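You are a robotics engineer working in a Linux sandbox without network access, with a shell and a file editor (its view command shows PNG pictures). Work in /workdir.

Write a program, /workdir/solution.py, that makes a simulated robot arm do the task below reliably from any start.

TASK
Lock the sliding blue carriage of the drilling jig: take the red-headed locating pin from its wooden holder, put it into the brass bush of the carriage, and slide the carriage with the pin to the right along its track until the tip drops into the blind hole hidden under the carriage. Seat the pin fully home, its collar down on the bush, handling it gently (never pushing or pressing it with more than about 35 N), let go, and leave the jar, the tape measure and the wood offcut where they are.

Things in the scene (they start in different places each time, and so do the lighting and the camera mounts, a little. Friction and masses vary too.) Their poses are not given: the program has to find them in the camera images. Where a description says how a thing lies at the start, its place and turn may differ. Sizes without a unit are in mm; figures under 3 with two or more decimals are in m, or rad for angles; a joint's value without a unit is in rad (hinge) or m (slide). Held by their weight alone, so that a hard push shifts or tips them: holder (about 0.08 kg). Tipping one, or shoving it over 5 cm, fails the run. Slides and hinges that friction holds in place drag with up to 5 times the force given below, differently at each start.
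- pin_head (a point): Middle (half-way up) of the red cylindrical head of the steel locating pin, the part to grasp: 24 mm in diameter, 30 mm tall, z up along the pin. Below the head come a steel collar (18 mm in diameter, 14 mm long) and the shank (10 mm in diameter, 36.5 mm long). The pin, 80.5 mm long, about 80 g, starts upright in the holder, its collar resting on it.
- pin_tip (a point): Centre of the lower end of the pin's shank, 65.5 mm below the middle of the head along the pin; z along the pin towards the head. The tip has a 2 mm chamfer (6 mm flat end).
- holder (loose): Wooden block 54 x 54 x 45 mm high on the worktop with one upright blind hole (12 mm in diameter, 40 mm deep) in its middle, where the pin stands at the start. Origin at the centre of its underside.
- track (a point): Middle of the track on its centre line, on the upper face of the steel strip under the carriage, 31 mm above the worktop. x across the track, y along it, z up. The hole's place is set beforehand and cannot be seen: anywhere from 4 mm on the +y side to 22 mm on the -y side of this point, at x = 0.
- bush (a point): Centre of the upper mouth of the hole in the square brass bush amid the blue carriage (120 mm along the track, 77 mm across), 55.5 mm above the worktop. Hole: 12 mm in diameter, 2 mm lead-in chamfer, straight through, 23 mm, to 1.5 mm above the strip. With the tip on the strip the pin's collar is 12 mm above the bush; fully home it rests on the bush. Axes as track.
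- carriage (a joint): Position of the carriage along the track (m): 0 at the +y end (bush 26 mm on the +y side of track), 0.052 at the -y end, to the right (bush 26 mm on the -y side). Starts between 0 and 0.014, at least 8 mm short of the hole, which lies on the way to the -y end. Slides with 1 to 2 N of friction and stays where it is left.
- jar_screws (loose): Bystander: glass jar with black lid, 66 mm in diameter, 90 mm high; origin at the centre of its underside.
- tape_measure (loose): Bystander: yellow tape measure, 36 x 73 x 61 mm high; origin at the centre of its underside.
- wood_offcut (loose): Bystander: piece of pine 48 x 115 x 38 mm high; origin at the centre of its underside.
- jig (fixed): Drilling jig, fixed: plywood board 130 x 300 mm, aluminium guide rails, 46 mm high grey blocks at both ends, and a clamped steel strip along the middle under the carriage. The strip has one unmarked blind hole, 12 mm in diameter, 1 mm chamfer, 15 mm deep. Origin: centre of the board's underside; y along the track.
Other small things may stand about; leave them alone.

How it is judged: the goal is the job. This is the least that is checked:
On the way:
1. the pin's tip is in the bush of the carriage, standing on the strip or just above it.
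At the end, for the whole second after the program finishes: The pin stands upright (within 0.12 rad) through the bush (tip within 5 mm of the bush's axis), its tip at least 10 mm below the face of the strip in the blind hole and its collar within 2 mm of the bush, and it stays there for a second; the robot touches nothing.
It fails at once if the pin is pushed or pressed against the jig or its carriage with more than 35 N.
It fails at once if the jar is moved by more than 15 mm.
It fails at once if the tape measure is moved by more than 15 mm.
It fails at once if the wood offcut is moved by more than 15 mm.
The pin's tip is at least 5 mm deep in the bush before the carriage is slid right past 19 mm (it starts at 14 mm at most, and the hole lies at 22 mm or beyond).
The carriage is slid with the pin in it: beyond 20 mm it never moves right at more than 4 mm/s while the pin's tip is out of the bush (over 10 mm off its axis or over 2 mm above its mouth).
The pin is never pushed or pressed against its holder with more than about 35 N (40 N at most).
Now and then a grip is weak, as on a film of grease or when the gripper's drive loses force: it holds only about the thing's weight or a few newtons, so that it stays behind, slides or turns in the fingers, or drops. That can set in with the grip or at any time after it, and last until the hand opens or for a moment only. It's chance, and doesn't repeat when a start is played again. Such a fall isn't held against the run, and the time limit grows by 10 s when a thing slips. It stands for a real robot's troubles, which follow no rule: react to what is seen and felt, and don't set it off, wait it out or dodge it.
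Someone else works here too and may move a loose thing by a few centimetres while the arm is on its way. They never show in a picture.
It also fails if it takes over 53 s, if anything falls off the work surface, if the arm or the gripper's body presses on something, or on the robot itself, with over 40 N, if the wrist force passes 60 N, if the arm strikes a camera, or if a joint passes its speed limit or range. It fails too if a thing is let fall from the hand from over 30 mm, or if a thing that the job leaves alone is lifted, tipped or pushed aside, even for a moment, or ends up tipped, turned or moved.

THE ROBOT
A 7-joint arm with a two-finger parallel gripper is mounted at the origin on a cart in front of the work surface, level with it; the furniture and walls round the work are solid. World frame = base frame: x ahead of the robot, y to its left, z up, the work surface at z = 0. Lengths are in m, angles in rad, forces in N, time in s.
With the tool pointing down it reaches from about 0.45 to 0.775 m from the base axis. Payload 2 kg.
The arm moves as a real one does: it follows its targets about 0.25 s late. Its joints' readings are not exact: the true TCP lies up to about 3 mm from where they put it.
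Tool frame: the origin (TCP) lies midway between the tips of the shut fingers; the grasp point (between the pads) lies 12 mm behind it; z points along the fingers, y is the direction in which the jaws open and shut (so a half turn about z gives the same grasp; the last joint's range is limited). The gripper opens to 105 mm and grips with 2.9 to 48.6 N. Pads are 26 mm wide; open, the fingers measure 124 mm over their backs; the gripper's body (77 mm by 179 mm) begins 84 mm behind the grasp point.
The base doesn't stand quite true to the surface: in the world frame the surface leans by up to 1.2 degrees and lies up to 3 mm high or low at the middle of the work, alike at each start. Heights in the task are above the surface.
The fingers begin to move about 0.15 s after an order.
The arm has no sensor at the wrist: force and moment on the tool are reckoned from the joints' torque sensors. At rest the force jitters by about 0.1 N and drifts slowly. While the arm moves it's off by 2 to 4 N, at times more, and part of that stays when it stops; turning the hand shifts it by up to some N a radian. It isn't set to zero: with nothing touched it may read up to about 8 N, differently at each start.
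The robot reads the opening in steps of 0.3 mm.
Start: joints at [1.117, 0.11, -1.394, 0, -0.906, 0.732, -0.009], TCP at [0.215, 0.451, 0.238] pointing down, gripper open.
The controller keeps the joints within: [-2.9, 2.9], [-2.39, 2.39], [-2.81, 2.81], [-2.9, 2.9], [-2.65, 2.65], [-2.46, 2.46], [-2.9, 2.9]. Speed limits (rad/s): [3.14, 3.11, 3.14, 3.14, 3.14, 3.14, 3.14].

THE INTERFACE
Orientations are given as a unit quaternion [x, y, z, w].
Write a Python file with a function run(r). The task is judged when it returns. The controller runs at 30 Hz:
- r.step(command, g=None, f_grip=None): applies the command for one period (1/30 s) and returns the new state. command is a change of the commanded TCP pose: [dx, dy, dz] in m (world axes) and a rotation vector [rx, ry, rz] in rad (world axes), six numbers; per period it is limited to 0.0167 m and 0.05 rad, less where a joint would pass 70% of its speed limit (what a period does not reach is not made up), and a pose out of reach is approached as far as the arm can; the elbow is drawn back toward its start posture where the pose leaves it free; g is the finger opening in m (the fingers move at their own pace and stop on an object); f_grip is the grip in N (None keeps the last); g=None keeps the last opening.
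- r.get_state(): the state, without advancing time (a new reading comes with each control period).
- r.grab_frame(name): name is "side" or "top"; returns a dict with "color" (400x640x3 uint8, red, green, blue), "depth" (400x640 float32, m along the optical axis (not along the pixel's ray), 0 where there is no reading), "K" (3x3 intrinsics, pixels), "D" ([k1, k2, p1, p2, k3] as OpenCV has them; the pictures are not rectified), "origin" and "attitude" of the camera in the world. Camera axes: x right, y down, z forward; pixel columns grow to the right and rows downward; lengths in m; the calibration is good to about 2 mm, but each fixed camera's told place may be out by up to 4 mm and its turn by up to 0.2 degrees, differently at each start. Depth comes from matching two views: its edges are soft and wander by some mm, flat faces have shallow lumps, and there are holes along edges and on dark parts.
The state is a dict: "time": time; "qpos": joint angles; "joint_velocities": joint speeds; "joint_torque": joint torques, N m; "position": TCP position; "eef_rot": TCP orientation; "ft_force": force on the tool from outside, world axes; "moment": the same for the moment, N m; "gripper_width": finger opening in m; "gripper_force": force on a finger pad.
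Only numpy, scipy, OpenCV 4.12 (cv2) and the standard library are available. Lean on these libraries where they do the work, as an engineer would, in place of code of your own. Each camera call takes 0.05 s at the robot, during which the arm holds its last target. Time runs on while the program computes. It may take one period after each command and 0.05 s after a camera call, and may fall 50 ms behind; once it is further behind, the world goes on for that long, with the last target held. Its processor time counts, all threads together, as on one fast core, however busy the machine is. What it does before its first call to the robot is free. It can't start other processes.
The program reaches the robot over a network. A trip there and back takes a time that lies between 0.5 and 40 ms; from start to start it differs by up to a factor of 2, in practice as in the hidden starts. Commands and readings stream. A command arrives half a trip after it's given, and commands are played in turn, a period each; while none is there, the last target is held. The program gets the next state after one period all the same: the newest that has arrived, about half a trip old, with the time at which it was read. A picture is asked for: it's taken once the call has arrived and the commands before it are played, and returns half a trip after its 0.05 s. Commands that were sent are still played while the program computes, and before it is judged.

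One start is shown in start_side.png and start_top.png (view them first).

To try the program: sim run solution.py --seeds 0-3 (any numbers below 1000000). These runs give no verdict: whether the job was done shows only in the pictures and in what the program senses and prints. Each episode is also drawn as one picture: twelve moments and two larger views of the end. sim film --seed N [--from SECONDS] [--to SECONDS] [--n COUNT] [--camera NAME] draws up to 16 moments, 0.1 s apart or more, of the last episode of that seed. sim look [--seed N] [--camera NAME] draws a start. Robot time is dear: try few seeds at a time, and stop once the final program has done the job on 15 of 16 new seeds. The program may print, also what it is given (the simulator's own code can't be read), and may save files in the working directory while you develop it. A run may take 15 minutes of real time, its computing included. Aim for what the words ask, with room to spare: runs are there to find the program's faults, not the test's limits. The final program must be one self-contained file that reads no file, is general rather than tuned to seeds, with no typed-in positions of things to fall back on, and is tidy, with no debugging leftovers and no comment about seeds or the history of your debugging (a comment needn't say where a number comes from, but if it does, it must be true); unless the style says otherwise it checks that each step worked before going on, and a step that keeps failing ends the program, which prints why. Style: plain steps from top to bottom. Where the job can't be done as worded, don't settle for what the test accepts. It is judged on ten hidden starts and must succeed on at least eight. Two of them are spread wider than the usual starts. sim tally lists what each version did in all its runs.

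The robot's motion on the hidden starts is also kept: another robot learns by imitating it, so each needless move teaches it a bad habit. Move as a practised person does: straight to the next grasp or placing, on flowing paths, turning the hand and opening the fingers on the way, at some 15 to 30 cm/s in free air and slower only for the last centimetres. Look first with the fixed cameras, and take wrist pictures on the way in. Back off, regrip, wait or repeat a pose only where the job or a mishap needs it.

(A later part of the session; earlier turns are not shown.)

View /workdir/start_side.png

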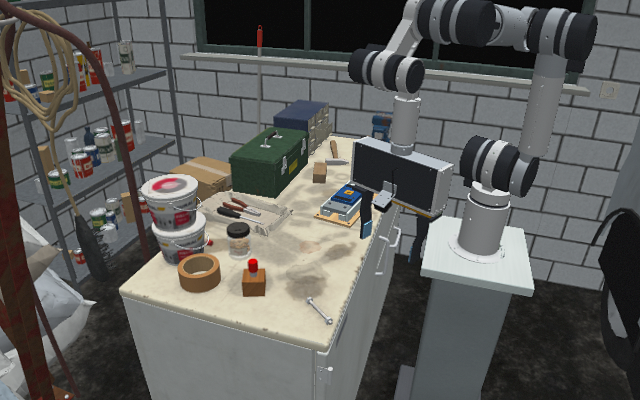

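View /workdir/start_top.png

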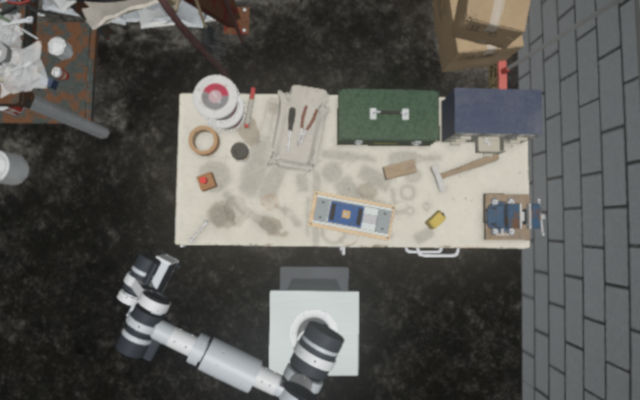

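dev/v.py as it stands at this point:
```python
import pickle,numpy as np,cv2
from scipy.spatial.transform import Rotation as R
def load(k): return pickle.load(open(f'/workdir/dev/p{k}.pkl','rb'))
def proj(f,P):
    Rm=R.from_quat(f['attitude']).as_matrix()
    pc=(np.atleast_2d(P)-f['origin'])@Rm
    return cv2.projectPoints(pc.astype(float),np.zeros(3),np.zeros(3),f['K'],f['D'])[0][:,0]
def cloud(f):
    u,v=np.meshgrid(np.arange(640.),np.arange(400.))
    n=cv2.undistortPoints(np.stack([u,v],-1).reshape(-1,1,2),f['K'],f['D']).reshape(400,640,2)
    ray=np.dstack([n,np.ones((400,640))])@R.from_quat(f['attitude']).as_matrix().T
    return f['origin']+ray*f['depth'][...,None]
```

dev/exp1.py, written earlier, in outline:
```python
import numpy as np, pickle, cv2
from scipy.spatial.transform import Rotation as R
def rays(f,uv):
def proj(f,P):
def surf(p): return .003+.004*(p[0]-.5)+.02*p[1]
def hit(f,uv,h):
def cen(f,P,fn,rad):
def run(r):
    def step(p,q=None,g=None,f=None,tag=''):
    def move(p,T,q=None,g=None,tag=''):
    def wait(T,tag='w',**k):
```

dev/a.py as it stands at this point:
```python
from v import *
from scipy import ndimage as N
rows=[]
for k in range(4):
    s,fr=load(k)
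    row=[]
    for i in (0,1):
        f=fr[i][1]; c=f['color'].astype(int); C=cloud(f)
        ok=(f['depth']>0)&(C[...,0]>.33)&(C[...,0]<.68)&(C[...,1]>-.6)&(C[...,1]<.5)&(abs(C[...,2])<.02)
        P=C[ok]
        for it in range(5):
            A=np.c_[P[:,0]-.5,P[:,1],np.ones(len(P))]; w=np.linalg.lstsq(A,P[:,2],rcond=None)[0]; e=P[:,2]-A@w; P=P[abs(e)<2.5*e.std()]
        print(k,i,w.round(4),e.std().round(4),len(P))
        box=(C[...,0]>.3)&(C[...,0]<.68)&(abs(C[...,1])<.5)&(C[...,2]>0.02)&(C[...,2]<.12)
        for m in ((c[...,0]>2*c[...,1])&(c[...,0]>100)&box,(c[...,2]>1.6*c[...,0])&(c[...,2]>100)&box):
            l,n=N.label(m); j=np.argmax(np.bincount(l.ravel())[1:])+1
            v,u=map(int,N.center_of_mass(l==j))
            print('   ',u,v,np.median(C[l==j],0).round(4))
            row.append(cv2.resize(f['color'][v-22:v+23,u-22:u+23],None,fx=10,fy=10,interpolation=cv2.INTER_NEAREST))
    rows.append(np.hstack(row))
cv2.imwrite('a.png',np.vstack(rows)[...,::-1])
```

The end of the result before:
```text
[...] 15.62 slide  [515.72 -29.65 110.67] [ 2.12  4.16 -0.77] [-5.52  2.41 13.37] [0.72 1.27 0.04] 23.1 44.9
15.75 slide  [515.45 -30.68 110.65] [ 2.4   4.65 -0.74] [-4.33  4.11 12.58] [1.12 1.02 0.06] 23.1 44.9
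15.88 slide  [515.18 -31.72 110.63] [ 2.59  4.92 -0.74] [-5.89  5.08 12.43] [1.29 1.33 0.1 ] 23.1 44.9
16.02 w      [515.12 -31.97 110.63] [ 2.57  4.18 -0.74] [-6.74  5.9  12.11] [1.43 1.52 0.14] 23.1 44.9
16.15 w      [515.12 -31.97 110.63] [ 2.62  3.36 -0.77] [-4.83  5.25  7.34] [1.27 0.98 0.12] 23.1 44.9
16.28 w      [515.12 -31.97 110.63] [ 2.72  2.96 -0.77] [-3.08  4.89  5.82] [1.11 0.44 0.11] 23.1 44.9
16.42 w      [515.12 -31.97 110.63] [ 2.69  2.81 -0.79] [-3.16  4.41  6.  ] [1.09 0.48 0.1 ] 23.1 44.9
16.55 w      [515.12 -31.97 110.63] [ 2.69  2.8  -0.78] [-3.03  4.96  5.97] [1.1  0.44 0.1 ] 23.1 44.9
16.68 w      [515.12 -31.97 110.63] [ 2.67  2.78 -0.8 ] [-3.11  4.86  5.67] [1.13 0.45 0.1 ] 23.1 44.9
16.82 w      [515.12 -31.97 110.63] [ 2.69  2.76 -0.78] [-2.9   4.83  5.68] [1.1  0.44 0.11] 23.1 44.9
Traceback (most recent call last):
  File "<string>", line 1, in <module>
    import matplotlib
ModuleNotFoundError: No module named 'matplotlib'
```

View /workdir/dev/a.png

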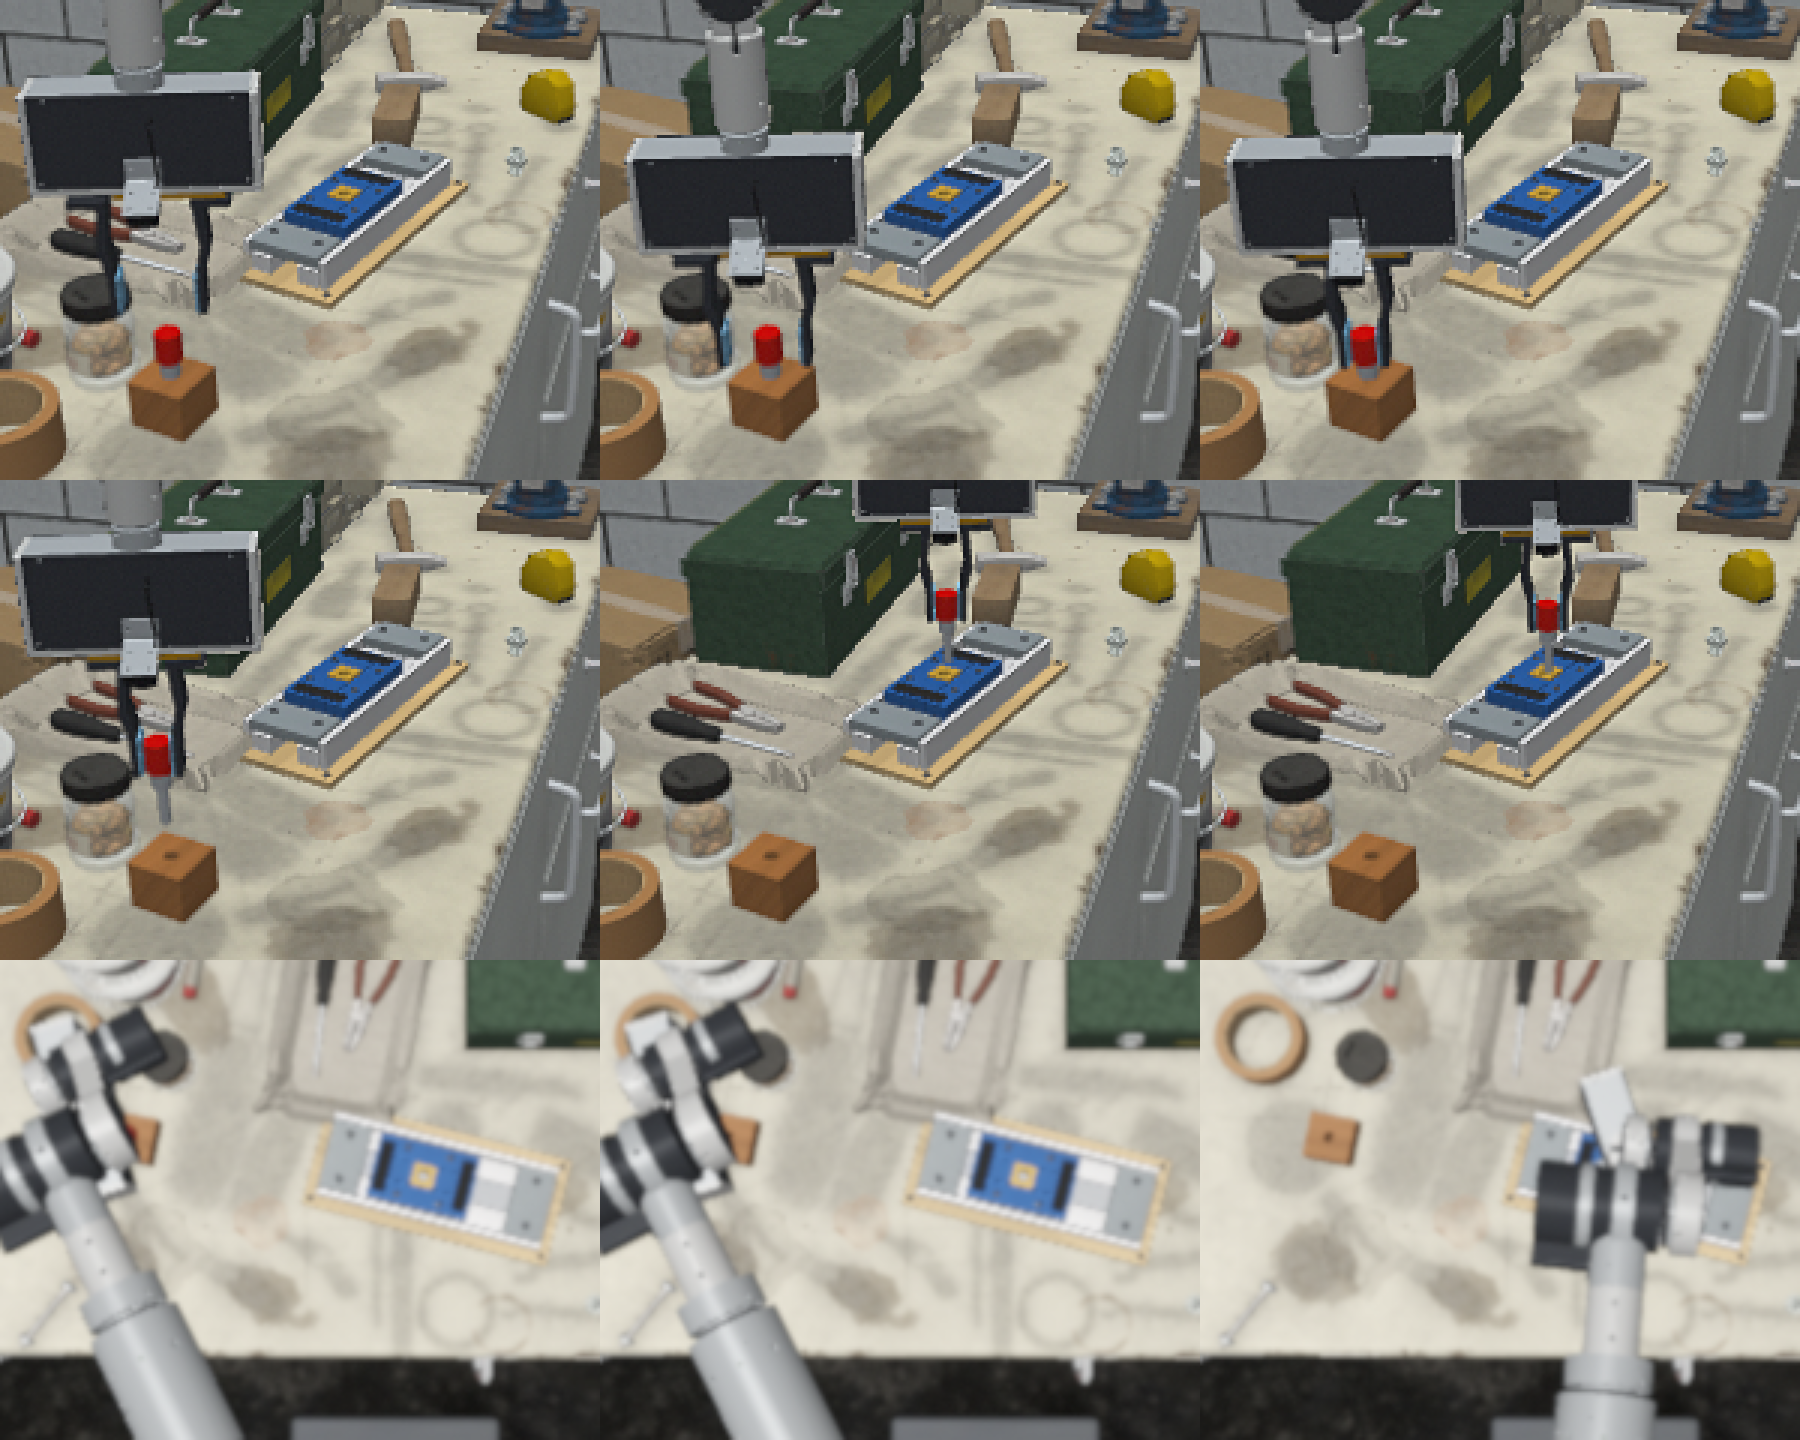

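```bash
cd /workdir/dev; cat > a.py <<'E'
from v import *
from exp1 import *
np.set_printoptions(precision=1,suppress=True,linewidth=200)
def tri(fs,uvs):
    A=0;b=0
    for f,uv in zip(fs,uvs):
        d=rays(f,uv)[0];d/=np.linalg.norm(d);M=np.eye(3)-np.outer(d,d);A=A+M;b=b+M@f['origin']
    p=np.linalg.solve(A,b); return p,[ (uv-proj(f,p)) for f,uv in zip(fs,uvs)]
for k in range(4):
    s,fr=load(k)
  
    for j in (0,2):
        top,side=fr[j][1],fr[j+1][1]
        c=top['color'].astype(float)
        m=np.zeros((400,640),bool); m[160:240,190:400]=1
        v,u=np.nonzero((red(c)>.9)&m); P=hit(top,[np.median(u),np.median(v)],.078)
        v,u=np.nonzero((c[...,2]>1.4*c[...,0])&(c[...,2]>100)&m); B=hit(top,[u.mean(),v.mean()],.0555)
        p,e=tri([top,side],[cen(top,P,red,7),cen(side,P,red,14)]); b,e2=tri([top,side],[cen(top,B,brass,6),cen(side,B,brass,6)])
        print(k,p*1e3,b*1e3,'surf',round(p[2]*1e3-74,1),round(b[2]*1e3-55.5,1),'slope %.4f'%((p[2]-.074-b[2]+.0555)/(p[1]-b[1])),np.round(e[1][0],2),np.round(e2[1][0],2))
    u,v=proj(side,p).astype(int); c=side['color'].astype(int)
    if k in(0,3):
        print((c[...,0]-2*c[...,1]+c[...,2])[v-10:v+14,u-8:u+9])
        u,v=proj(top,p).astype(int); c=top['color'].astype(int);print((c[...,0]-2*c[...,1]+c[...,2])[v-6:v+8,u-6:u+9])
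E
python3 a.py
```

```text
0 [507.5 365.   86.6] [459.4 -43.7  56.6] surf 12.6 1.1 slope 0.0280 -0.21 -0.13
0 [507.5 365.1  86.6] [459.4 -43.7  56.6] surf 12.6 1.1 slope 0.0281 -0.22 -0.13
[[-10 -13 -12 -12  -9 -11 -10 -11 -15 -13 -14 -12 -12 -10 -12 -12 -10]
 [-12 -14 -14 -13 -11 -11 -13 -15 -18 -18 -14 -13 -12 -13 -13 -13 -11]
 [-12 -12 -12 -12 -15 -16 -17 -11 -11 -11  -9 -13 -11 -11 -11 -12  -8]
 [-16 -11 -12 -14 -17  -5   7  47  48  50  49   8   1 -13 -12 -15 -14]
 [-12 -13 -16 -17  -4  83 176 218 217 211 220 154 105   0 -16 -13 -13]
 [-15 -15 -16 -20  73 172 218 202 203 207 212 216 222  76 -15 -13  -9]
 [-14 -13 -16 -20 118 218 210 210 207 197 197 210 217  96 -14 -14 -10]
 [-12 -13 -15 -12  90 206 208 193 205 206 195 208 181  73 -16 -14 -11]
 [-13 -15 -20  -4  34 145 163 191 187 188 176 147 107  58 -19 -14 -14]
 [-18 -16 -19  -8  29  86  90 110 104 100  92  89  91  62 -18 -13 -12]
 [-19 -19 -20 -25  20  89  92  82  90  89  92  88  87  64 -13 -17 -12]
 [-18 -18 -18 -23  18  91  82  82  89  89  95  91  84  97 -20 -16 -13]
 [-19 -16 -19 -24  18  94  85  87  94  86  90  87  89 100 -17 -17 -16]
 [-19 -19 -17 -23  20  90  86  90  84  85  98  83  89  82  -7 -16 -17]
 [-17 -17 -19 -19  19  88  88  81  85  87  83  88  88  79   0  -5 -14]
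 [-17 -13 -10  -2  29  79  87  87  84  81  89  86  89  71  -3   2  -1]
 [ -7   0   4  -1  15  57  99  88  86  88  91  86  76  27  -2  -1   3]
 [  5   1   0  -3  -5  28  57  74  94  79  71  69  52   6   0  -3   5]
 [  1   2   1   0  -1  12  18  34  43  42  28  28   5   5   3   4   4]
 [  1   2   1   1   0   5   4   1   2   4   6   3   3   6   3   2   1]
 [  4   1   2   1   1   9   9   6   3   5   5   5   7   6   2   1   5]
 [  4   2   3   3   3   5  10   6   3   2   7  10  13   3   2   1   5]
 [  3   4   3   3   2   1   8   9  10   9  12   9   3   2   2   3   1]
 [  3   5   3   5   3   2   7   3   5   1   3   3   5   2   2  -1   3]]
[[ -5  -5  -7  -6  -2   3   3   4   3   4   5   2  -3  -3  -3]
 [ -7  -7  -7  -4  -1   5   4   3   3   2   3   2   4   2  -2]
 [ -5  -5  -6  -2   1   4   3   5   2   2   1   2   4   4   5]
 [ -6  -5  -5   1   9  17  22  17  10   7   2   3   2   4   4]
 [ -7  -5  -2   9  37  66  81  72  53  26   9   4   3   2   2]
 [ -6  -3   3  31  81 115 123 119 107  75  28   7   3   3   4]
 [ -7  -4  10  54 109 129 128 127 122 110  55  18   5   3   3]
 [ -7  -1  14  66 118 130 127 124 122 116  74  27   6   3   2]
 [ -5   1  14  56 106 126 127 123 120 111  66  22   7   3   3]
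 [ -1   4   8  28  73 106 119 118 111  82  36  14   5   4   0]
 [  1   3   4   9  28  53  71  74  61  34  18   7   5   3   1]
 [  0   4   2   5   9  14  19  17  14   9   8   6   4   3   2]
 [ -3   0   2   3   4   5   6   5   5   4   4   4   3   4   3]
 [ -7  -6  -4   0   2   2   3   5   4   4   3   3   3   2   5]]
1 [472.6 226.7  86.7] [431.4 -30.8  57. ] surf 12.7 1.5 slope 0.0436 0.07 -0.02
1 [472.6 226.7  86.7] [431.4 -30.8  57. ] surf 12.7 1.5 slope 0.0435 0.08 -0.02
2 [539.7 314.   79.9] [504.4  29.8  53. ] surf 5.9 -2.5 slope 0.0295 0.05 -0.22
2 [539.7 313.9  79.9] [504.5  29.8  53. ] surf 5.9 -2.5 slope 0.0294 0.04 -0.22
3 [569.  318.3  77.6] [524.1 -26.6  57.2] surf 3.6 1.7 slope 0.0054 1.1 0.36
3 [569.  318.3  77.6] [524.1 -26.6  57.2] surf 3.6 1.7 slope 0.0054 1.09 0.35
[[-14 -15 -13 -12 -13 -14 -16 -14 -14 -14 -15 -15 -14 -15 -15 -12 -14]
 [-13 -13 -14 -15 -13 -14 -15 -16 -14 -11 -12 -14 -14 -14 -14 -13 -11]
 [-12 -12 -14 -11 -12 -13 -14 -16 -13 -18 -14 -17 -14 -17 -14 -13 -15]
 [-10 -13 -13 -11 -12 -15 -19 -13  -3   3  -2  -3 -10 -16 -15 -15 -13]
 [-12 -15 -11 -11 -14 -19  -6  38  81 131 102  94  54   6 -13 -17 -14]
 [-14 -12 -11 -11 -18   0  72 154 205 198 192 201 210 104  -6 -18 -13]
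 [-13 -11 -12 -15 -14  92 172 192 197 202 193 195 200 193   4 -16 -13]
 [-12 -12 -14 -16  -2 113 201 203 200 194 190 199 200 156  44 -10 -15]
 [-14 -13 -10 -13   1  77 170 185 180 196 188 147 145 107  33 -10 -12]
 [-11 -13 -13 -13  -7  46 109 127 131 133 117 105 103  97  40 -13 -11]
 [-13 -14 -12 -14 -18  34 116 118  98 103 112 106  98  96  66 -11 -13]
 [ -9 -12 -10 -10 -16  32 119 115 114 115 108 104  98 100  62 -11 -14]
 [ -8 -11 -12 -12 -19  28 105 112 110 101 110 108 102 100  66 -14 -18]
 [-12 -11  -8  -9 -15  27  93 110 109 115 110 100  98  94  89 -14 -13]
 [-11 -14 -12 -13 -15  22  83 113 115 110 110 105 102  92  80  -8 -13]
 [-11 -15 -14 -13 -14  21  72 112 109 107 109 105  98 100  67   6   2]
 [-12 -16 -16 -12   0  15  51  93 115 114 105 106 103  79  31   5   8]
 [-13 -15 -10   3   6   4  16  54  89  99  94  82  69  29   8   5   6]
 [-11  -5   5   6   7   4   3  12  32  36  36  27  13  -1   8   4   6]
 [  0  13   6   7   3   5   9  10  -3  -5  -2  -3  -2  -2   9   3   7]
 [  7   5   7   3   5   5   7  11   2  -1   2   2  -2   0   8   4   6]
 [  6   7   5   6   8   6   5  11   8   1   1   2   3  12  10   8   7]
 [  5   6   8   8   4   8   9   8  10  12  11  15  12   7   5   9   6]
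 [  8   6   6   6   6   7   6   7   4   8   8   9   6   7   6   7   7]]
[[ -9  -3   4   6   5   5   6   5   6   5   4   2   1   0  -1]
 [ -7  -3   6   9  15  17  17  14   9   6   4   6   6   4   4]
 [ -5   1   8  22  45  61  65  49  23  11   6   4   5   5   4]
 [ -6   2  16  51  93 111 116 103  68  28  11   8   5   6   3]
 [ -4   6  26  82 121 128 128 126 111  60  21  10   7   6   6]
 [ -4   9  36 100 127 129 129 129 123  84  32  10   5   5   5]
 [ -1   7  31  93 124 127 128 128 121  87  34  10   5   6   7]
 [  1   7  21  68 109 124 125 124 112  71  29  11   5   6   6]
 [  3   5   9  31  67  94 101  98  76  36  15   9   7   8   6]
 [  4   6   7  10  23  37  41  43  31  13   8   6   6   7   7]
 [  3   5   6   5   8  11  11  14  11   8   6   5   6   7   6]
 [  3   4   6   5   6   6   6   6   6   7   5   5   5   5   7]
 [  3   7   5   7   6   5   5   6   6   6   5   6   6   5   6]
 [ -1   2   6   7   7   6   8   7   7   7   5   7   5   6   7]]
```

```bash
cd /workdir/dev; cat > a.py <<'E'
from v import *
from exp1 import *
np.set_printoptions(precision=1,suppress=True,linewidth=200)
def tri(fs,uvs):
    A=0;b=0
    for f,uv in zip(fs,uvs):
        d=rays(f,uv)[0];d/=np.linalg.norm(d);M=np.eye(3)-np.outer(d,d);A=A+M;b=b+M@f['origin']
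    p=np.linalg.solve(A,b); return p,[ (uv-proj(f,p)) for f,uv in zip(fs,uvs)]
def bush(f,B):
    u,v=proj(f,B).round().astype(int); c=f['color'][v-12:v+13,u-12:u+13].astype(np.float32)
    y=c[...,0]-c[...,2]
    n,l,st,ce=cv2.connectedComponentsWithStats((y>30).astype(np.uint8))
    j=1+np.argmin(np.linalg.norm(ce[1:]-12,axis=1))
    hull=np.zeros((25,25),np.uint8); cv2.fillConvexPoly(hull,cv2.convexHull(cv2.findNonZero((l==j).astype(np.uint8))),1)
    near=cv2.dilate(hull,np.ones((3,3))); ring=cv2.dilate(near,np.ones((3,3)))>near
    lo=np.median(y[ring]); hi=np.percentile(y[l==j],75)
    w=np.clip((y-lo)/(hi-lo),0,1)*near; w[cv2.erode(hull,np.ones((3,3)))>0]=1
    m=cv2.moments(w); return np.array([u-12+m['m10']/m['m00'],v-12+m['m01']/m['m00']])
for k in range(4):
    s,fr=load(k)
    for j in (0,):
        top,side=fr[j][1],fr[j+1][1]
        c=top['color'].astype(float)
        m=np.zeros((400,640),bool); m[160:240,190:400]=1
        v,u=np.nonzero((red(c)>.9)&m); P=hit(top,[np.median(u),np.median(v)],.078)
        v,u=np.nonzero((c[...,2]>1.4*c[...,0])&(c[...,2]>100)&m); B=hit(top,[u.mean(),v.mean()],.0555)
        p,e=tri([top,side],[cen(top,P,red,7),cen(side,P,red,14)]); b,e2=tri([top,side],[bush(top,B),bush(side,B)])
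        print(k,p*1e3,b*1e3,'surf',round(p[2]*1e3-74,1),round(b[2]*1e3-55.5,1),'slope %.4f'%((p[2]-.074-b[2]+.0555)/(p[1]-b[1])),np.round(e[1][0],2),np.round(e2[1][0],2))
        print(bush(side,B)-cen(side,B,brass,6), cen(side,P,red,14)-cen(side,p,red,9))
E
python3 a.py
```

```text
0 [507.5 365.   86.6] [459.1 -43.6  58.1] surf 12.6 2.6 slope 0.0244 -0.21 -0.06
[ 0.2 -0.4] [0. 0.]
1 [472.6 226.7  86.7] [431.3 -30.6  60.9] surf 12.7 5.4 slope 0.0284 0.07 -0.04
[ 0.  -1.1] [0. 0.]
2 [539.7 314.   79.9] [504.7  29.7  51.1] surf 5.9 -4.4 slope 0.0363 0.05 -0.27
[-0.1  0.5] [0. 0.]
3 [569.  318.3  77.6] [523.9 -26.7  48.3] surf 3.6 -7.2 slope 0.0313 1.1 0.62
[0.4 2.5] [0. 0.]
```

```bash
cd /workdir; cat > solution.py <<'E'
"""Lock the carriage of the drilling jig with the locating pin.

The top camera gives the way from the pin to the bush. The side camera, which
looks between the jaws, tells where the pin sits in the hand. The strip and the
hidden hole are found by touch.
"""
import cv2
import numpy as np
from scipy.spatial.transform import Rotation

DT = 1 / 30
LAG = 0.25               # the arm follows its target this late

# Sizes from the task (m). Heights are above the worktop.
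HEAD_DIAMETER = 0.024
HEAD_LENGTH = 0.030
HEAD_TO_TIP = 0.0655
HEAD_IN_HOLDER = 0.074
HEAD_ON_STRIP = 0.0965
HEAD_HOME = 0.0845
BUSH_HEIGHT = 0.0555
STRIP_HEIGHT = 0.031
TRACK_LENGTH = 0.052
PAD_DEPTH = 0.012        # from the TCP back to the grasp point

CARRY_HEIGHT = 0.105     # of the pin's tip: clears the jar
OPENING = 0.060
GRIP = 45.0              # N
PRESS = 7.0              # N, the pin's push on the strip
TRAVEL_SPEED = 0.30      # m/s, peak in free air
FEEL_SPEED = 0.013       # m/s, where contact is expected
SLIP = 0.005             # the pin has moved in the fingers if it is this far out
TRIES = 4


class Failure(Exception):
    """The job cannot go on."""


class Mishap(Exception):
    """A step went wrong; the pin has to be found and gripped anew."""


def unit(v):
    return v / np.linalg.norm(v)


def across(v, axis):
    """The part of v at right angles to a unit axis."""
    return v - axis * (v @ axis)


# ---------------------------------------------------------------- seeing

class View:
    """One picture with its camera model; shift (pixels) corrects the camera's aim."""

    def __init__(self, frame, shift=(0.0, 0.0)):
        self.color, self.depth = frame["color"], frame["depth"]
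        self.K, self.D = np.asarray(frame["K"]), np.asarray(frame["D"])
        self.origin = np.asarray(frame["origin"])
        self.axes = Rotation.from_quat(frame["attitude"]).as_matrix()
        self.shift = np.asarray(shift)

    def rays(self, pixels):
        """World directions through pixels, scaled to unit depth."""
        pixels = np.asarray(pixels, float).reshape(-1, 1, 2) - self.shift
        flat = cv2.undistortPoints(pixels, self.K, self.D)[:, 0]
        return np.c_[flat, np.ones(len(flat))] @ self.axes.T

    def pixels(self, points):
        local = (np.atleast_2d(points) - self.origin) @ self.axes
        return cv2.projectPoints(local, np.zeros(3), np.zeros(3), self.K, self.D)[0][:, 0] + self.shift

    def on_plane(self, pixels, point, normal):
        rays = self.rays(pixels)
        return self.origin + rays * ((point - self.origin) @ normal / (rays @ normal))[:, None]

    def scale(self, point):
        """Pixels per metre at a point."""
        return self.K[0, 0] / ((point - self.origin) @ self.axes[:, 2])

    def cloud(self, stride=3):
        v, u = np.nonzero(self.depth[::stride, ::stride])
        v, u = v * stride, u * stride
        return self.origin + self.rays(np.c_[u, v]) * self.depth[v, u][:, None]

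    def window(self, point, radius):
        """The colours within a radius (m) of a point, and the window's corner pixel."""
        centre, half = self.pixels(point)[0], radius * self.scale(point)
        u0, v0 = np.clip(centre - half, 0, np.array(self.color.shape[1::-1]) - 2).astype(int)
        u1, v1 = np.maximum(centre + half, (u0, v0)).astype(int) + 2
        return self.color[v0:v1, u0:u1].astype(np.float32), np.array([u0, v0])


def grown(mask):
    return cv2.dilate(mask.astype(np.uint8), np.ones((3, 3), np.uint8)) > 0


def blobs(mask, least):
    count, labels, stats, _ = cv2.connectedComponentsWithStats(mask.astype(np.uint8))
    return [labels == i for i in range(1, count) if stats[i, cv2.CC_STAT_AREA] >= least]


def centroid(weights):
    m = cv2.moments(weights.astype(np.float32))
    return np.array([m["m10"], m["m01"]]) / m["m00"]


def hull(mask):
    outline = cv2.convexHull(cv2.findNonZero(mask.astype(np.uint8)))
    return cv2.fillConvexPoly(np.zeros(mask.shape, np.uint8), outline, 1) > 0


def red_spots(view, near, radius):
    """Centre pixel and area of each red patch round a point."""
    color, corner = view.window(near, radius)
    red = color[..., 0] - 2 * color[..., 1] + color[..., 2]
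    spots = []
    for blob in blobs((red > 40) & (red > 0.4 * color[..., 0]) & (color[..., 0] > 1.8 * color[..., 2]), 12):
        weights = np.clip(red / np.percentile(red[blob], 40), 0, 1) * grown(blob)
        spots.append((corner + centroid(weights), weights.sum()))
    return spots


def size_misfit(view, area, head, axis):
    """Log ratio of a patch's area to that of the pin's head at a given place."""
    cos = abs(unit(head - view.origin) @ axis)
    outline = HEAD_DIAMETER * (np.pi / 4 * HEAD_DIAMETER * cos + HEAD_LENGTH * np.sqrt(1 - cos ** 2))
    return abs(np.log(area / (outline * view.scale(head) ** 2)))


def triangulate(views, pixels):
    """The point nearest to the pixels' rays, and by how much they miss each other."""
    rays = [unit(view.rays(pixel)[0]) for view, pixel in zip(views, pixels)]
    blocks = [np.eye(3) - np.outer(ray, ray) for ray in rays]
    point = np.linalg.solve(sum(blocks), sum(b @ view.origin for b, view in zip(blocks, views)))
    return point, sum(np.linalg.norm(b @ (point - view.origin)) for b, view in zip(blocks, views))


def brass_centre(view, near):
    """Centre pixel of the bush's square, or None unless blue shows all round it."""
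    color, corner = view.window(near, 0.04)
    yellow = color[..., 0] - color[..., 2]
    for blob in blobs(yellow > 30, 15):
        square = hull(blob)
        inside = grown(square)
        ring = grown(inside) & ~inside
        if ring.any() and np.mean(yellow[ring] < -35) > 0.85:
            blue, brass = np.median(yellow[ring]), np.percentile(yellow[blob], 75)
            weights = np.clip((yellow - blue) / (brass - blue), 0, 1) * inside
            weights[~grown(~square)] = 1
            return corner + centroid(weights)
    return None


class Scene:
    """What the two fixed cameras tell about the worktop, the pin and the jig."""

    def __init__(self, robot):
        self.robot = robot
        self.shift = {"top": np.zeros(2), "side": np.zeros(2)}
        top, side = self.look("top"), self.look("side")
        self.fit_worktop(top, side)

        # Each camera's aim is corrected so that both agree on where the pin is.
        found = self.find_head(top, side, HEAD_IN_HOLDER - 0.015, HEAD_IN_HOLDER + 0.015)
        if found is None:
            raise Failure("no pin is seen standing in its holder")
        head, pixels = found
        self.head = self.at_height(head, HEAD_IN_HOLDER)
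        for name, view, pixel in zip(("top", "side"), (top, side), pixels):
            view.shift = self.shift[name] = pixel - view.pixels(self.head)[0]

        self.find_jig(top)
        self.sight = unit(across(self.bush - side.origin, self.up))
        self.sideways = np.cross(self.up, self.sight)
        self.bush_sighted = False
        self.sight_bush(side)

    def look(self, name):
        return View(self.robot.grab_frame(name), self.shift[name])

    def height(self, point):
        return (point - self.middle) @ self.up

    def at_height(self, point, height):
        return point + self.up * (height - self.height(point))

    def seen_at(self, view, pixels, height):
        return view.on_plane(pixels, self.middle + self.up * height, self.up)

    def fit_worktop(self, *views):
        """Fit a plane to the depth readings near z = 0 within the arm's reach."""
        planes = []
        for view in views:
            points = view.cloud()
            reach = np.hypot(points[:, 0], points[:, 1])
            points = points[(abs(points[:, 2]) < 0.025) & (reach > 0.35) & (reach < 0.8) & (points[:, 0] > 0.3)]
            if len(points) < 200:
                raise Failure("the worktop is not seen")
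            for _ in range(5):
                design = np.c_[points[:, :2], np.ones(len(points))]
                plane = np.linalg.lstsq(design, points[:, 2], rcond=None)[0]
                error = points[:, 2] - design @ plane
                points = points[abs(error) < 2.5 * error.std()]
            planes.append((plane, points[:, :2].mean(axis=0)))
        plane, middle = (np.mean(part, axis=0) for part in zip(*planes))
        self.up = unit(np.r_[-plane[:2], 1])
        self.middle = np.r_[middle, plane @ np.r_[middle, 1]]

    def find_head(self, top, side, lowest, highest):
        """The head-sized red thing that both cameras see between two heights, and its pixels."""
        best, best_misfit = None, 2.5
        side_spots = red_spots(side, self.middle, 0.6)
        for top_pixel, top_area in red_spots(top, self.middle, 0.55):
            for side_pixel, side_area in side_spots:
                head, miss = triangulate((top, side), (top_pixel, side_pixel))
                if lowest < self.height(head) < highest and np.hypot(*head[:2]) < 0.775:
                    misfit = (miss / 0.012 + 2 * size_misfit(top, top_area, head, self.up)
                              + 2 * size_misfit(side, side_area, head, self.up))
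                    if misfit < best_misfit:
                        best, best_misfit = (head, (top_pixel, side_pixel)), misfit
        return best

    def find_jig(self, top):
        """The bush is the brass square amid blue; the track runs along the carriage."""
        color, corner = top.window(self.middle, 0.5)
        for blob in blobs(color[..., 2] > 1.35 * color[..., 0] + 15, 200):
            guess = self.seen_at(top, corner + centroid(hull(blob)), BUSH_HEIGHT)[0]
            pixel = brass_centre(top, guess)
            if pixel is None:
                continue
            self.bush = self.seen_at(top, pixel, BUSH_HEIGHT)[0]
            body = hull(blob)
            edge = np.percentile(color[..., 0][grown(grown(body)) & ~grown(body)], 50)
            fill = np.median(color[..., 0][blob])
            weights = np.clip((edge - color[..., 0]) / (edge - fill), 0, 1) * grown(body)
            weights[~grown(~body)] = 1
            v, u = np.nonzero(weights)
            points = self.seen_at(top, corner + np.c_[u, v], BUSH_HEIGHT)
            axis = np.linalg.eigh(np.cov(points.T, aweights=weights[v, u]))[1][:, -1]
            self.track = -axis * np.sign(axis[1])
            return
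        raise Failure("the carriage and its bush are not seen")

    def sight_bush(self, side):
        """Put the bush on the side camera's line of sight, as soon as the hand leaves it clear."""
        pixel = None if self.bush_sighted else brass_centre(side, self.bush)
        if pixel is not None:
            seen = self.seen_at(side, pixel, BUSH_HEIGHT)[0]
            self.bush = self.bush + self.sideways * ((seen - self.bush) @ self.sideways)
            self.bush_sighted = True

    def head_pixel(self, side, near, radius):
        """Where the side camera sees the pin's head round a point, or None."""
        self.sight_bush(side)
        centre = side.pixels(near)[0]
        spots = [(np.linalg.norm(pixel - centre), tuple(pixel)) for pixel, area in red_spots(side, near, radius)
                 if size_misfit(side, area, near, self.up) < 0.5]
        return np.array(min(spots)[1]) if spots else None

    def standing_head(self, near, radius):
        """The head as the side camera sees it now, given that its height is known."""
        side = self.look("side")
        pixel = self.head_pixel(side, near, radius)
        return None if pixel is None else side.on_plane(pixel, near, self.up)[0]

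    def held_head(self, near):
        """The head as the side camera sees it now, given that its distance is known."""
        side = self.look("side")
        pixel = self.head_pixel(side, near, 0.06)
        return None if pixel is None else side.on_plane(pixel, near, self.sight)[0]


# ---------------------------------------------------------------- moving

class Arm:
    """Moves the hand by smooth strokes, which may overlap to make one flowing path."""

    def __init__(self, robot):
        self.robot = robot
        self.state = robot.get_state()
        self.target = np.array(self.state["position"])     # as commanded so far
        self.goal = self.target.copy()                     # once all strokes are played
        self.attitude = Rotation.from_quat(self.state["eef_rot"])
        self.strokes = []
        self.forces = [np.array(self.state["ft_force"])]

    @property
    def position(self):
        return np.array(self.robot.get_state()["position"])

    def force(self, samples=2):
        return np.mean(self.forces[-samples:], axis=0)

    def stroke(self, move, seconds, delay=0.0, attitude=None):
        """Queue a move, and a turn to a new attitude, to begin after a delay."""
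        turn = np.zeros(3)
        if attitude is not None:
            turn, self.attitude = (attitude * self.attitude.inv()).as_rotvec(), attitude
        ease = (1 - np.cos(np.linspace(0, np.pi, max(round(seconds / DT), 1) + 1))) / 2
        shares = [0.0] * round(delay / DT) + list(np.diff(ease))
        self.strokes.append((np.r_[move, turn], shares))
        self.goal = self.goal + move

    def tick(self, velocity=(0.0, 0.0, 0.0), opening=None):
        """Play one period of the strokes, with a velocity on top."""
        command = np.r_[np.multiply(velocity, DT), 0, 0, 0]
        self.goal = self.goal + command[:3]
        for motion, shares in self.strokes:
            command += motion * shares.pop(0)
        self.strokes = [stroke for stroke in self.strokes if stroke[1]]
        self.state = self.robot.step(command, opening, GRIP)
        self.target = self.target + command[:3]
        self.forces.append(np.array(self.state["ft_force"]))

    def play(self, seconds, opening=None):
        for _ in range(round(seconds / DT)):
            self.tick(opening=opening)

    def finish(self):
        while self.strokes:
            self.tick()

    def holds_head(self):
        return abs(self.state["gripper_width"] - HEAD_DIAMETER) < 0.003


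def travel_time(move):
    return max(0.5, np.pi / 2 * np.linalg.norm(move) / TRAVEL_SPEED)


def give_way(force, slack=2.5):
    """Velocity that yields to a force, beyond the slack that its reading needs."""
    size = np.linalg.norm(force)
    return force / max(size, slack) * min(0.0012 * max(size - slack, 0), 0.008)


# ---------------------------------------------------------------- the steps

def hand_down(arm, scene):
    """The hand square to the worktop, turned so that the side camera sees between the jaws."""
    jaws = scene.sideways * np.sign(scene.sideways @ arm.attitude.apply([0, 1, 0]))
    return Rotation.from_matrix(np.c_[np.cross(jaws, -scene.up), jaws, -scene.up])


def grip_standing_pin(arm, scene, head):
    """Reach for the upright pin and grip it. Returns the head's place relative to the TCP."""
    up = scene.up
    hover = 0.04
    move = head + up * hover - arm.goal
    seconds = travel_time(move)
    arm.stroke(move, seconds, attitude=hand_down(arm, scene))
    arm.play(seconds - 0.15, OPENING)

    seen = scene.standing_head(head, 0.10)
    if seen is None:
        raise Mishap("the pin is no longer where it was")
    shift, head = seen - head, seen
    arm.stroke(shift, 0.5)
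    if np.linalg.norm(shift) > 0.008:
        arm.play(0.5)
    arm.stroke(-up * (hover + PAD_DEPTH), 0.8)
    arm.finish()
    arm.play(0.1)

    before = scene.standing_head(head, 0.06)
    if before is None or np.linalg.norm(before - head) > 0.008:
        raise Mishap("the pin was moved as the hand came down")
    for _ in range(45):
        arm.tick(opening=0.0)
        if arm.state["gripper_force"] > 0.8 * GRIP:
            break
    after = scene.standing_head(head, 0.04)
    if after is None or not arm.holds_head():
        raise Mishap("the fingers missed the pin")
    head = before + scene.sideways * ((after - before) @ scene.sideways)
    print("grip", (before - scene.head) * 1e3, (after - before) * 1e3, (head - arm.position) * 1e3)
    return head - arm.position


def slip_in_hand(arm, scene, held):
    """How far the head is seen from where the hand should hold it."""
    start = arm.position
    seen = scene.held_head(start + held)
    if seen is None or not arm.holds_head():
        raise Mishap("the pin left the fingers")
    slip = seen - (start + arm.position) / 2 - held
    slip = across(slip, scene.sight)
    print("slip %.2f" % arm.state["time"], np.round([slip @ scene.sideways * 1e3, slip @ scene.up * 1e3], 1))
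    return slip


def carry_to_bush(arm, scene, held):
    """Draw the pin out and bring its tip just above the bush. Returns its place in the hand."""
    up = scene.up
    rise = CARRY_HEIGHT - scene.height(arm.goal + held - up * HEAD_TO_TIP)
    arm.stroke(up * rise, 1.0)
    arm.play(0.55)
    slip_in_hand(arm, scene, held)

    move = across(scene.bush - held - arm.goal, up)
    seconds = travel_time(move)
    arm.stroke(move, seconds, delay=0.1)
    arm.stroke(up * (BUSH_HEIGHT + 0.025 - CARRY_HEIGHT), 0.7, delay=seconds - 0.4)
    arm.finish()
    held = held + slip_in_hand(arm, scene, held)
    arm.stroke(scene.bush + up * (HEAD_TO_TIP + 0.007) - held - arm.goal, 0.5)
    arm.play(0.4)
    return held


def feel_down(arm, scene, zero, floor):
    """Lower the pin, yielding sideways, until it rests on something or the TCP is at a floor."""
    up = scene.up
    heights = []
    touching = False
    while scene.height(arm.position) > floor:
        force = arm.force() - zero
        load = force @ up
        sink = FEEL_SPEED
        if load > PRESS / 2:
            sink = np.clip(0.001 * (PRESS + 2 - load), -0.01, FEEL_SPEED)
            if not touching:
                # Take back the way that the lagging arm has yet to go.
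                lead = scene.height(arm.position) - scene.height(arm.goal)
                arm.stroke(up * np.clip(lead - 0.0025, 0, 0.002), DT)
            heights.append(scene.height(arm.position))
        else:
            heights.clear()
        touching = load > PRESS / 2
        arm.tick(give_way(across(force, up)) - up * sink)
        if len(heights) > 8 and heights[-8] - heights[-1] < 0.0003 and load > PRESS - 1:
            return True
    return False


def insert_pin(arm, scene, held):
    """Lower the pin through the bush onto the strip. Returns the force reading without contact."""
    up = scene.up
    for _ in range(8):
        arm.tick(-up * FEEL_SPEED)
    zero = arm.force(6)
    tip = held - up * HEAD_TO_TIP
    rests = feel_down(arm, scene, zero, STRIP_HEIGHT - 0.006 - tip @ up)
    print("insert", rests, scene.height(arm.position + tip), across(arm.position + tip - scene.bush, up) * 1e3)
    slip_in_hand(arm, scene, held)
    if not rests or scene.height(arm.position + tip) > STRIP_HEIGHT + 0.008:
        raise Failure("not in")
    return zero


def slide_to_hole(arm, scene, zero):
    """Push the carriage along with the pin pressed on the strip, until the tip sinks."""
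    up, track = scene.up, scene.track
    start = arm.position
    while (start - arm.position) @ up < 0.003:
        force = arm.force() - zero
        load = force @ up
        if (arm.position - start) @ track > TRACK_LENGTH + 0.004 or -force @ track > 22:
            raise Mishap("the pin found no hole")
        sink = FEEL_SPEED if load < 2 else 0.0008 * (PRESS - load)
        advance = FEEL_SPEED * np.clip((load - 2) / 2.5, 0, 1)
        arm.tick(track * advance - up * sink + give_way(across(across(force, up), track)))
    print("slid", (arm.position - start) @ track)
    return start


def lock_carriage(robot):
    scene = Scene(robot)
    arm = Arm(robot)
    print(scene.head, scene.bush, scene.track, scene.up, scene.shift, scene.bush_sighted)
    held = grip_standing_pin(arm, scene, scene.head)
    held = carry_to_bush(arm, scene, held)
    zero = insert_pin(arm, scene, held)
    start = slide_to_hole(arm, scene, zero)
    rests = feel_down(arm, scene, zero, scene.height(start) - 0.017)
    print("seat", rests, (start - arm.position) @ scene.up)
    slip_in_hand(arm, scene, held)
    arm.play(0.35, OPENING)
    arm.stroke(scene.up * 0.07, 0.7)
    arm.finish()
    arm.play(LAG)


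def run(r):
    try:
        lock_carriage(r)
    except (Failure, Mishap) as failure:
        print("Stopped:", failure)
E
cat > dev/wrap.txt <<'E'

import pickle as _pk
_run=run
class _Rec:
    def __init__(s,r): s.r=r; s.log=[]; s.fr=[]; s.cmd=np.array(r.get_state()['position'])
    def get_state(s): return s.r.get_state()
    def step(s,c,g=None,f_grip=None):
        import sys
        st=s.r.step(c,g,f_grip); s.cmd=s.cmd+np.array(c)[:3]
        f=sys._getframe(1)
        while f.f_code.co_name in('tick','play','finish'): f=f.f_back
        s.log.append((f.f_code.co_name,s.cmd,st)); return st
    def grab_frame(s,n):
        f=s.r.grab_frame(n); s.fr.append((n,f,s.r.get_state())); return f
def run(r):
    np.set_printoptions(precision=3,suppress=True,linewidth=200)
    rec=_Rec(r); key='%04d'%(abs(r.get_state()['ft_force'][0])*1e5%10000); print('KEY',key)
    try: _run(rec)
    finally:
        rec.grab_frame('side')
        _pk.dump((rec.log,rec.fr),open('/workdir/dev/l%s.pkl'%key,'wb'))
E
cat > dev/go.sh <<'E'
cd /workdir; cat solution.py $2 dev/wrap.txt > dev/t.py; sim run dev/t.py --seeds $1
E
cat > dev/pl.py <<'E'
import pickle,numpy as np,sys
log,fr=pickle.load(open('/workdir/dev/l%s.pkl'%sys.argv[1],'rb'))
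t0,t1,n=float(sys.argv[2]),float(sys.argv[3]),int(sys.argv[4])
np.set_printoptions(precision=1,suppress=True,linewidth=200,floatmode='fixed')
for i,(t,c,s) in enumerate(log):
    if i%n==0 and t0<s['time']<t1: print(f"{s['time']:.2f} {t[:6]:6}",s['position']*1e3,(s['position']-c)*1e3,s['ft_force'],round(s['gripper_width']*1e3,1),round(s['gripper_force'],1))
E
cat > dev/off.py <<'E'
import sys,time; sys.path.insert(0,'/workdir')
from solution import *
from v import load
np.set_printoptions(precision=4,suppress=True,linewidth=200)
class Fk:
    def __init__(s,k): s.f=dict(load(k)[1][:2])
    def grab_frame(s,n): return s.f[n]
for k in range(4):
    r=Fk(k); t=time.time(); s=Scene(r); print(time.time()-t,s.head,s.bush,s.track,s.up,s.middle,s.shift,s.bush_sighted)
E
cd dev; python3 off.py
```

```text
0.0621793270111084 [0.5076 0.365  0.0877] [ 0.4584 -0.0432  0.063 ] [ 0.0483 -0.9987 -0.0131] [-0.0121 -0.0137  0.9998] [0.5105 0.1023 0.0101] {'top': array([0.1847, 0.1901]), 'side': array([-0.2346,  0.5725])} True
0.037189483642578125 [0.4727 0.2268 0.081 ] [ 0.4314 -0.0313  0.0574] [ 0.2227 -0.9747 -0.0169] [-0.0067 -0.0188  0.9998] [0.5164 0.1008 0.0049] {'top': array([-0.2334, -0.0827]), 'side': array([-0.0193, -1.7293])} True
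0.03546714782714844 [0.5397 0.3138 0.083 ] [0.5054 0.0304 0.0579] [-0.2032 -0.9788 -0.0243] [-0.0165 -0.0214  0.9996] [0.5134 0.1011 0.004 ] {'top': array([0.1762, 0.0667]), 'side': array([0.0737, 1.0449])} True
0.034523963928222656 [0.5689 0.3181 0.0852] [ 0.5252 -0.025   0.0598] [-0.2424 -0.97   -0.0209] [-0.0126 -0.0183  0.9998] [0.5051 0.114  0.0066] {'top': array([ 0.1485, -0.4838]), 'side': array([1.2789, 2.7014])} True
```

```bash
cd /workdir; python3 - <<'E'
s=open('solution.py').read()
a=s.index("            for _ in range(5):"); b=s.index("        plane, middle = (np")
s=s[:a]+'''            design = np.c_[points[:, :2], np.ones(len(points))]
            flat = np.ones(len(points), bool)
            for _ in range(12):
                plane = np.linalg.lstsq(design[flat], points[flat, 2], rcond=None)[0]
                error = points[:, 2] - design @ plane
                flat = abs(error) < 2 * 1.48 * np.median(abs(error[flat]))
            planes.append((plane, points[flat, :2].mean(axis=0)))
'''+s[b:]
s=s.replace("(reach < 0.8)","(reach < 0.7)")
open('solution.py','w').write(s)
E
cd dev; python3 off.py; cd ..; sh dev/go.sh 0-2
```

```text
0.04424548149108887 [0.5076 0.365  0.0877] [ 0.4585 -0.0432  0.0626] [ 0.0485 -0.9987 -0.0151] [-0.0068 -0.0155  0.9999] [0.4718 0.1188 0.0097] {'top': array([0.1878, 0.1938]), 'side': array([-0.2309,  0.5945])} True
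0.04184556007385254 [0.4727 0.2268 0.0807] [ 0.4314 -0.0314  0.0571] [ 0.2229 -0.9746 -0.0195] [ 0.0001 -0.02    0.9998] [0.4789 0.1146 0.0045] {'top': array([-0.2443, -0.0976]), 'side': array([-0.0351, -1.8297])} True
0.03483843803405762 [0.5397 0.3138 0.0831] [0.5054 0.0304 0.0571] [-0.2029 -0.9788 -0.0273] [-0.0155 -0.0247  0.9996] [0.4713 0.1191 0.0032] {'top': array([0.1786, 0.0698]), 'side': array([0.0755, 1.0801])} True
0.04600334167480469 [0.569  0.3181 0.0839] [ 0.5253 -0.0252  0.0581] [-0.2423 -0.97   -0.0209] [-0.0023 -0.021   0.9998] [0.4611 0.1355 0.0058] {'top': array([ 0.0749, -0.4989]), 'side': array([1.2633, 2.298 ])} True
seed 0: ran (17.83 s)
  peaks (forces smoothed over 0.04 s; joint_speed as a share of its limit): {'wrist_N': 28.79, 'joint_speed': 0.33}
  printed:
    KEY 2255
    [0.569 0.318 0.084] [ 0.525 -0.025  0.058] [-0.242 -0.97  -0.021] [-0.002 -0.021  1.   ] {'top': array([ 0.075, -0.499]), 'side': array([1.263, 2.298])} True
    grip [ 0.015 -0.014 -0.   ] [4.656 1.605 0.044] [ 4.328  0.928 11.058]
    slip 4.12 [-0.2 -2.8]
    slip 6.33 [-0.9  1.4]
    insert True 0.03199739346014069 [0.303 0.233 0.006]
    slip 9.76 [ 0.2 -0.7]
    Stopped: the pin found no hole
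seed 1: ran (16.32 s, 0.07 s of it while the program computed)
  peaks (forces smoothed over 0.04 s; joint_speed as a share of its limit): {'wrist_N': 17.62, 'joint_speed': 0.36}
  printed:
    KEY 3468
    [0.473 0.227 0.081] [ 0.431 -0.031  0.057] [ 0.223 -0.975 -0.019] [ 0.   -0.02  1.  ] {'top': array([-0.244, -0.098]), 'side': array([-0.035, -1.83 ])} True
    grip [ 0.013 -0.046 -0.001] [ 0.315 -0.106 -0.002] [ 0.009 -0.492 11.05 ]
    slip 3.92 [-0.2 -2.6]
    slip 5.66 [-0.9 -0.5]
    insert True 0.02987215942212783 [ 0.785 -0.007 -0.   ]
    slip 9.22 [-0.3 -0.6]
    slid 0.017752081925797473
    seat True 0.006628067136697301
    slip 13.53 [-0.4 -0.7]
seed 2: ran (16.34 s)
  peaks (forces smoothed over 0.04 s; joint_speed as a share of its limit): {'wrist_N': 18.98, 'joint_speed': 0.34}
  printed:
    KEY 3811
    [0.54  0.314 0.083] [0.505 0.03  0.057] [-0.203 -0.979 -0.027] [-0.016 -0.025  1.   ] {'top': array([0.179, 0.07 ]), 'side': array([0.075, 1.08 ])} True
    grip [-0.016  0.029  0.   ] [7.326 2.41  0.173] [ 6.951  1.592 11.218]
    slip 4.00 [-0.4 -3.3]
    slip 5.87 [-0.7 -2.8]
    insert True 0.03200898393094405 [0.464 0.09  0.009]
    slip 9.30 [ 0.  -0.6]
    slid 0.021986602666245716
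    seat True 0.01163417556404667
    slip 13.60 [-0.1 -1. ]
seed 0 drawn, picture: /workdir/pics/film_8_0.png
seed 1 drawn, picture: /workdir/pics/film_8_1.png
seed 2 drawn, picture: /workdir/pics/film_8_2.png
3 run
```

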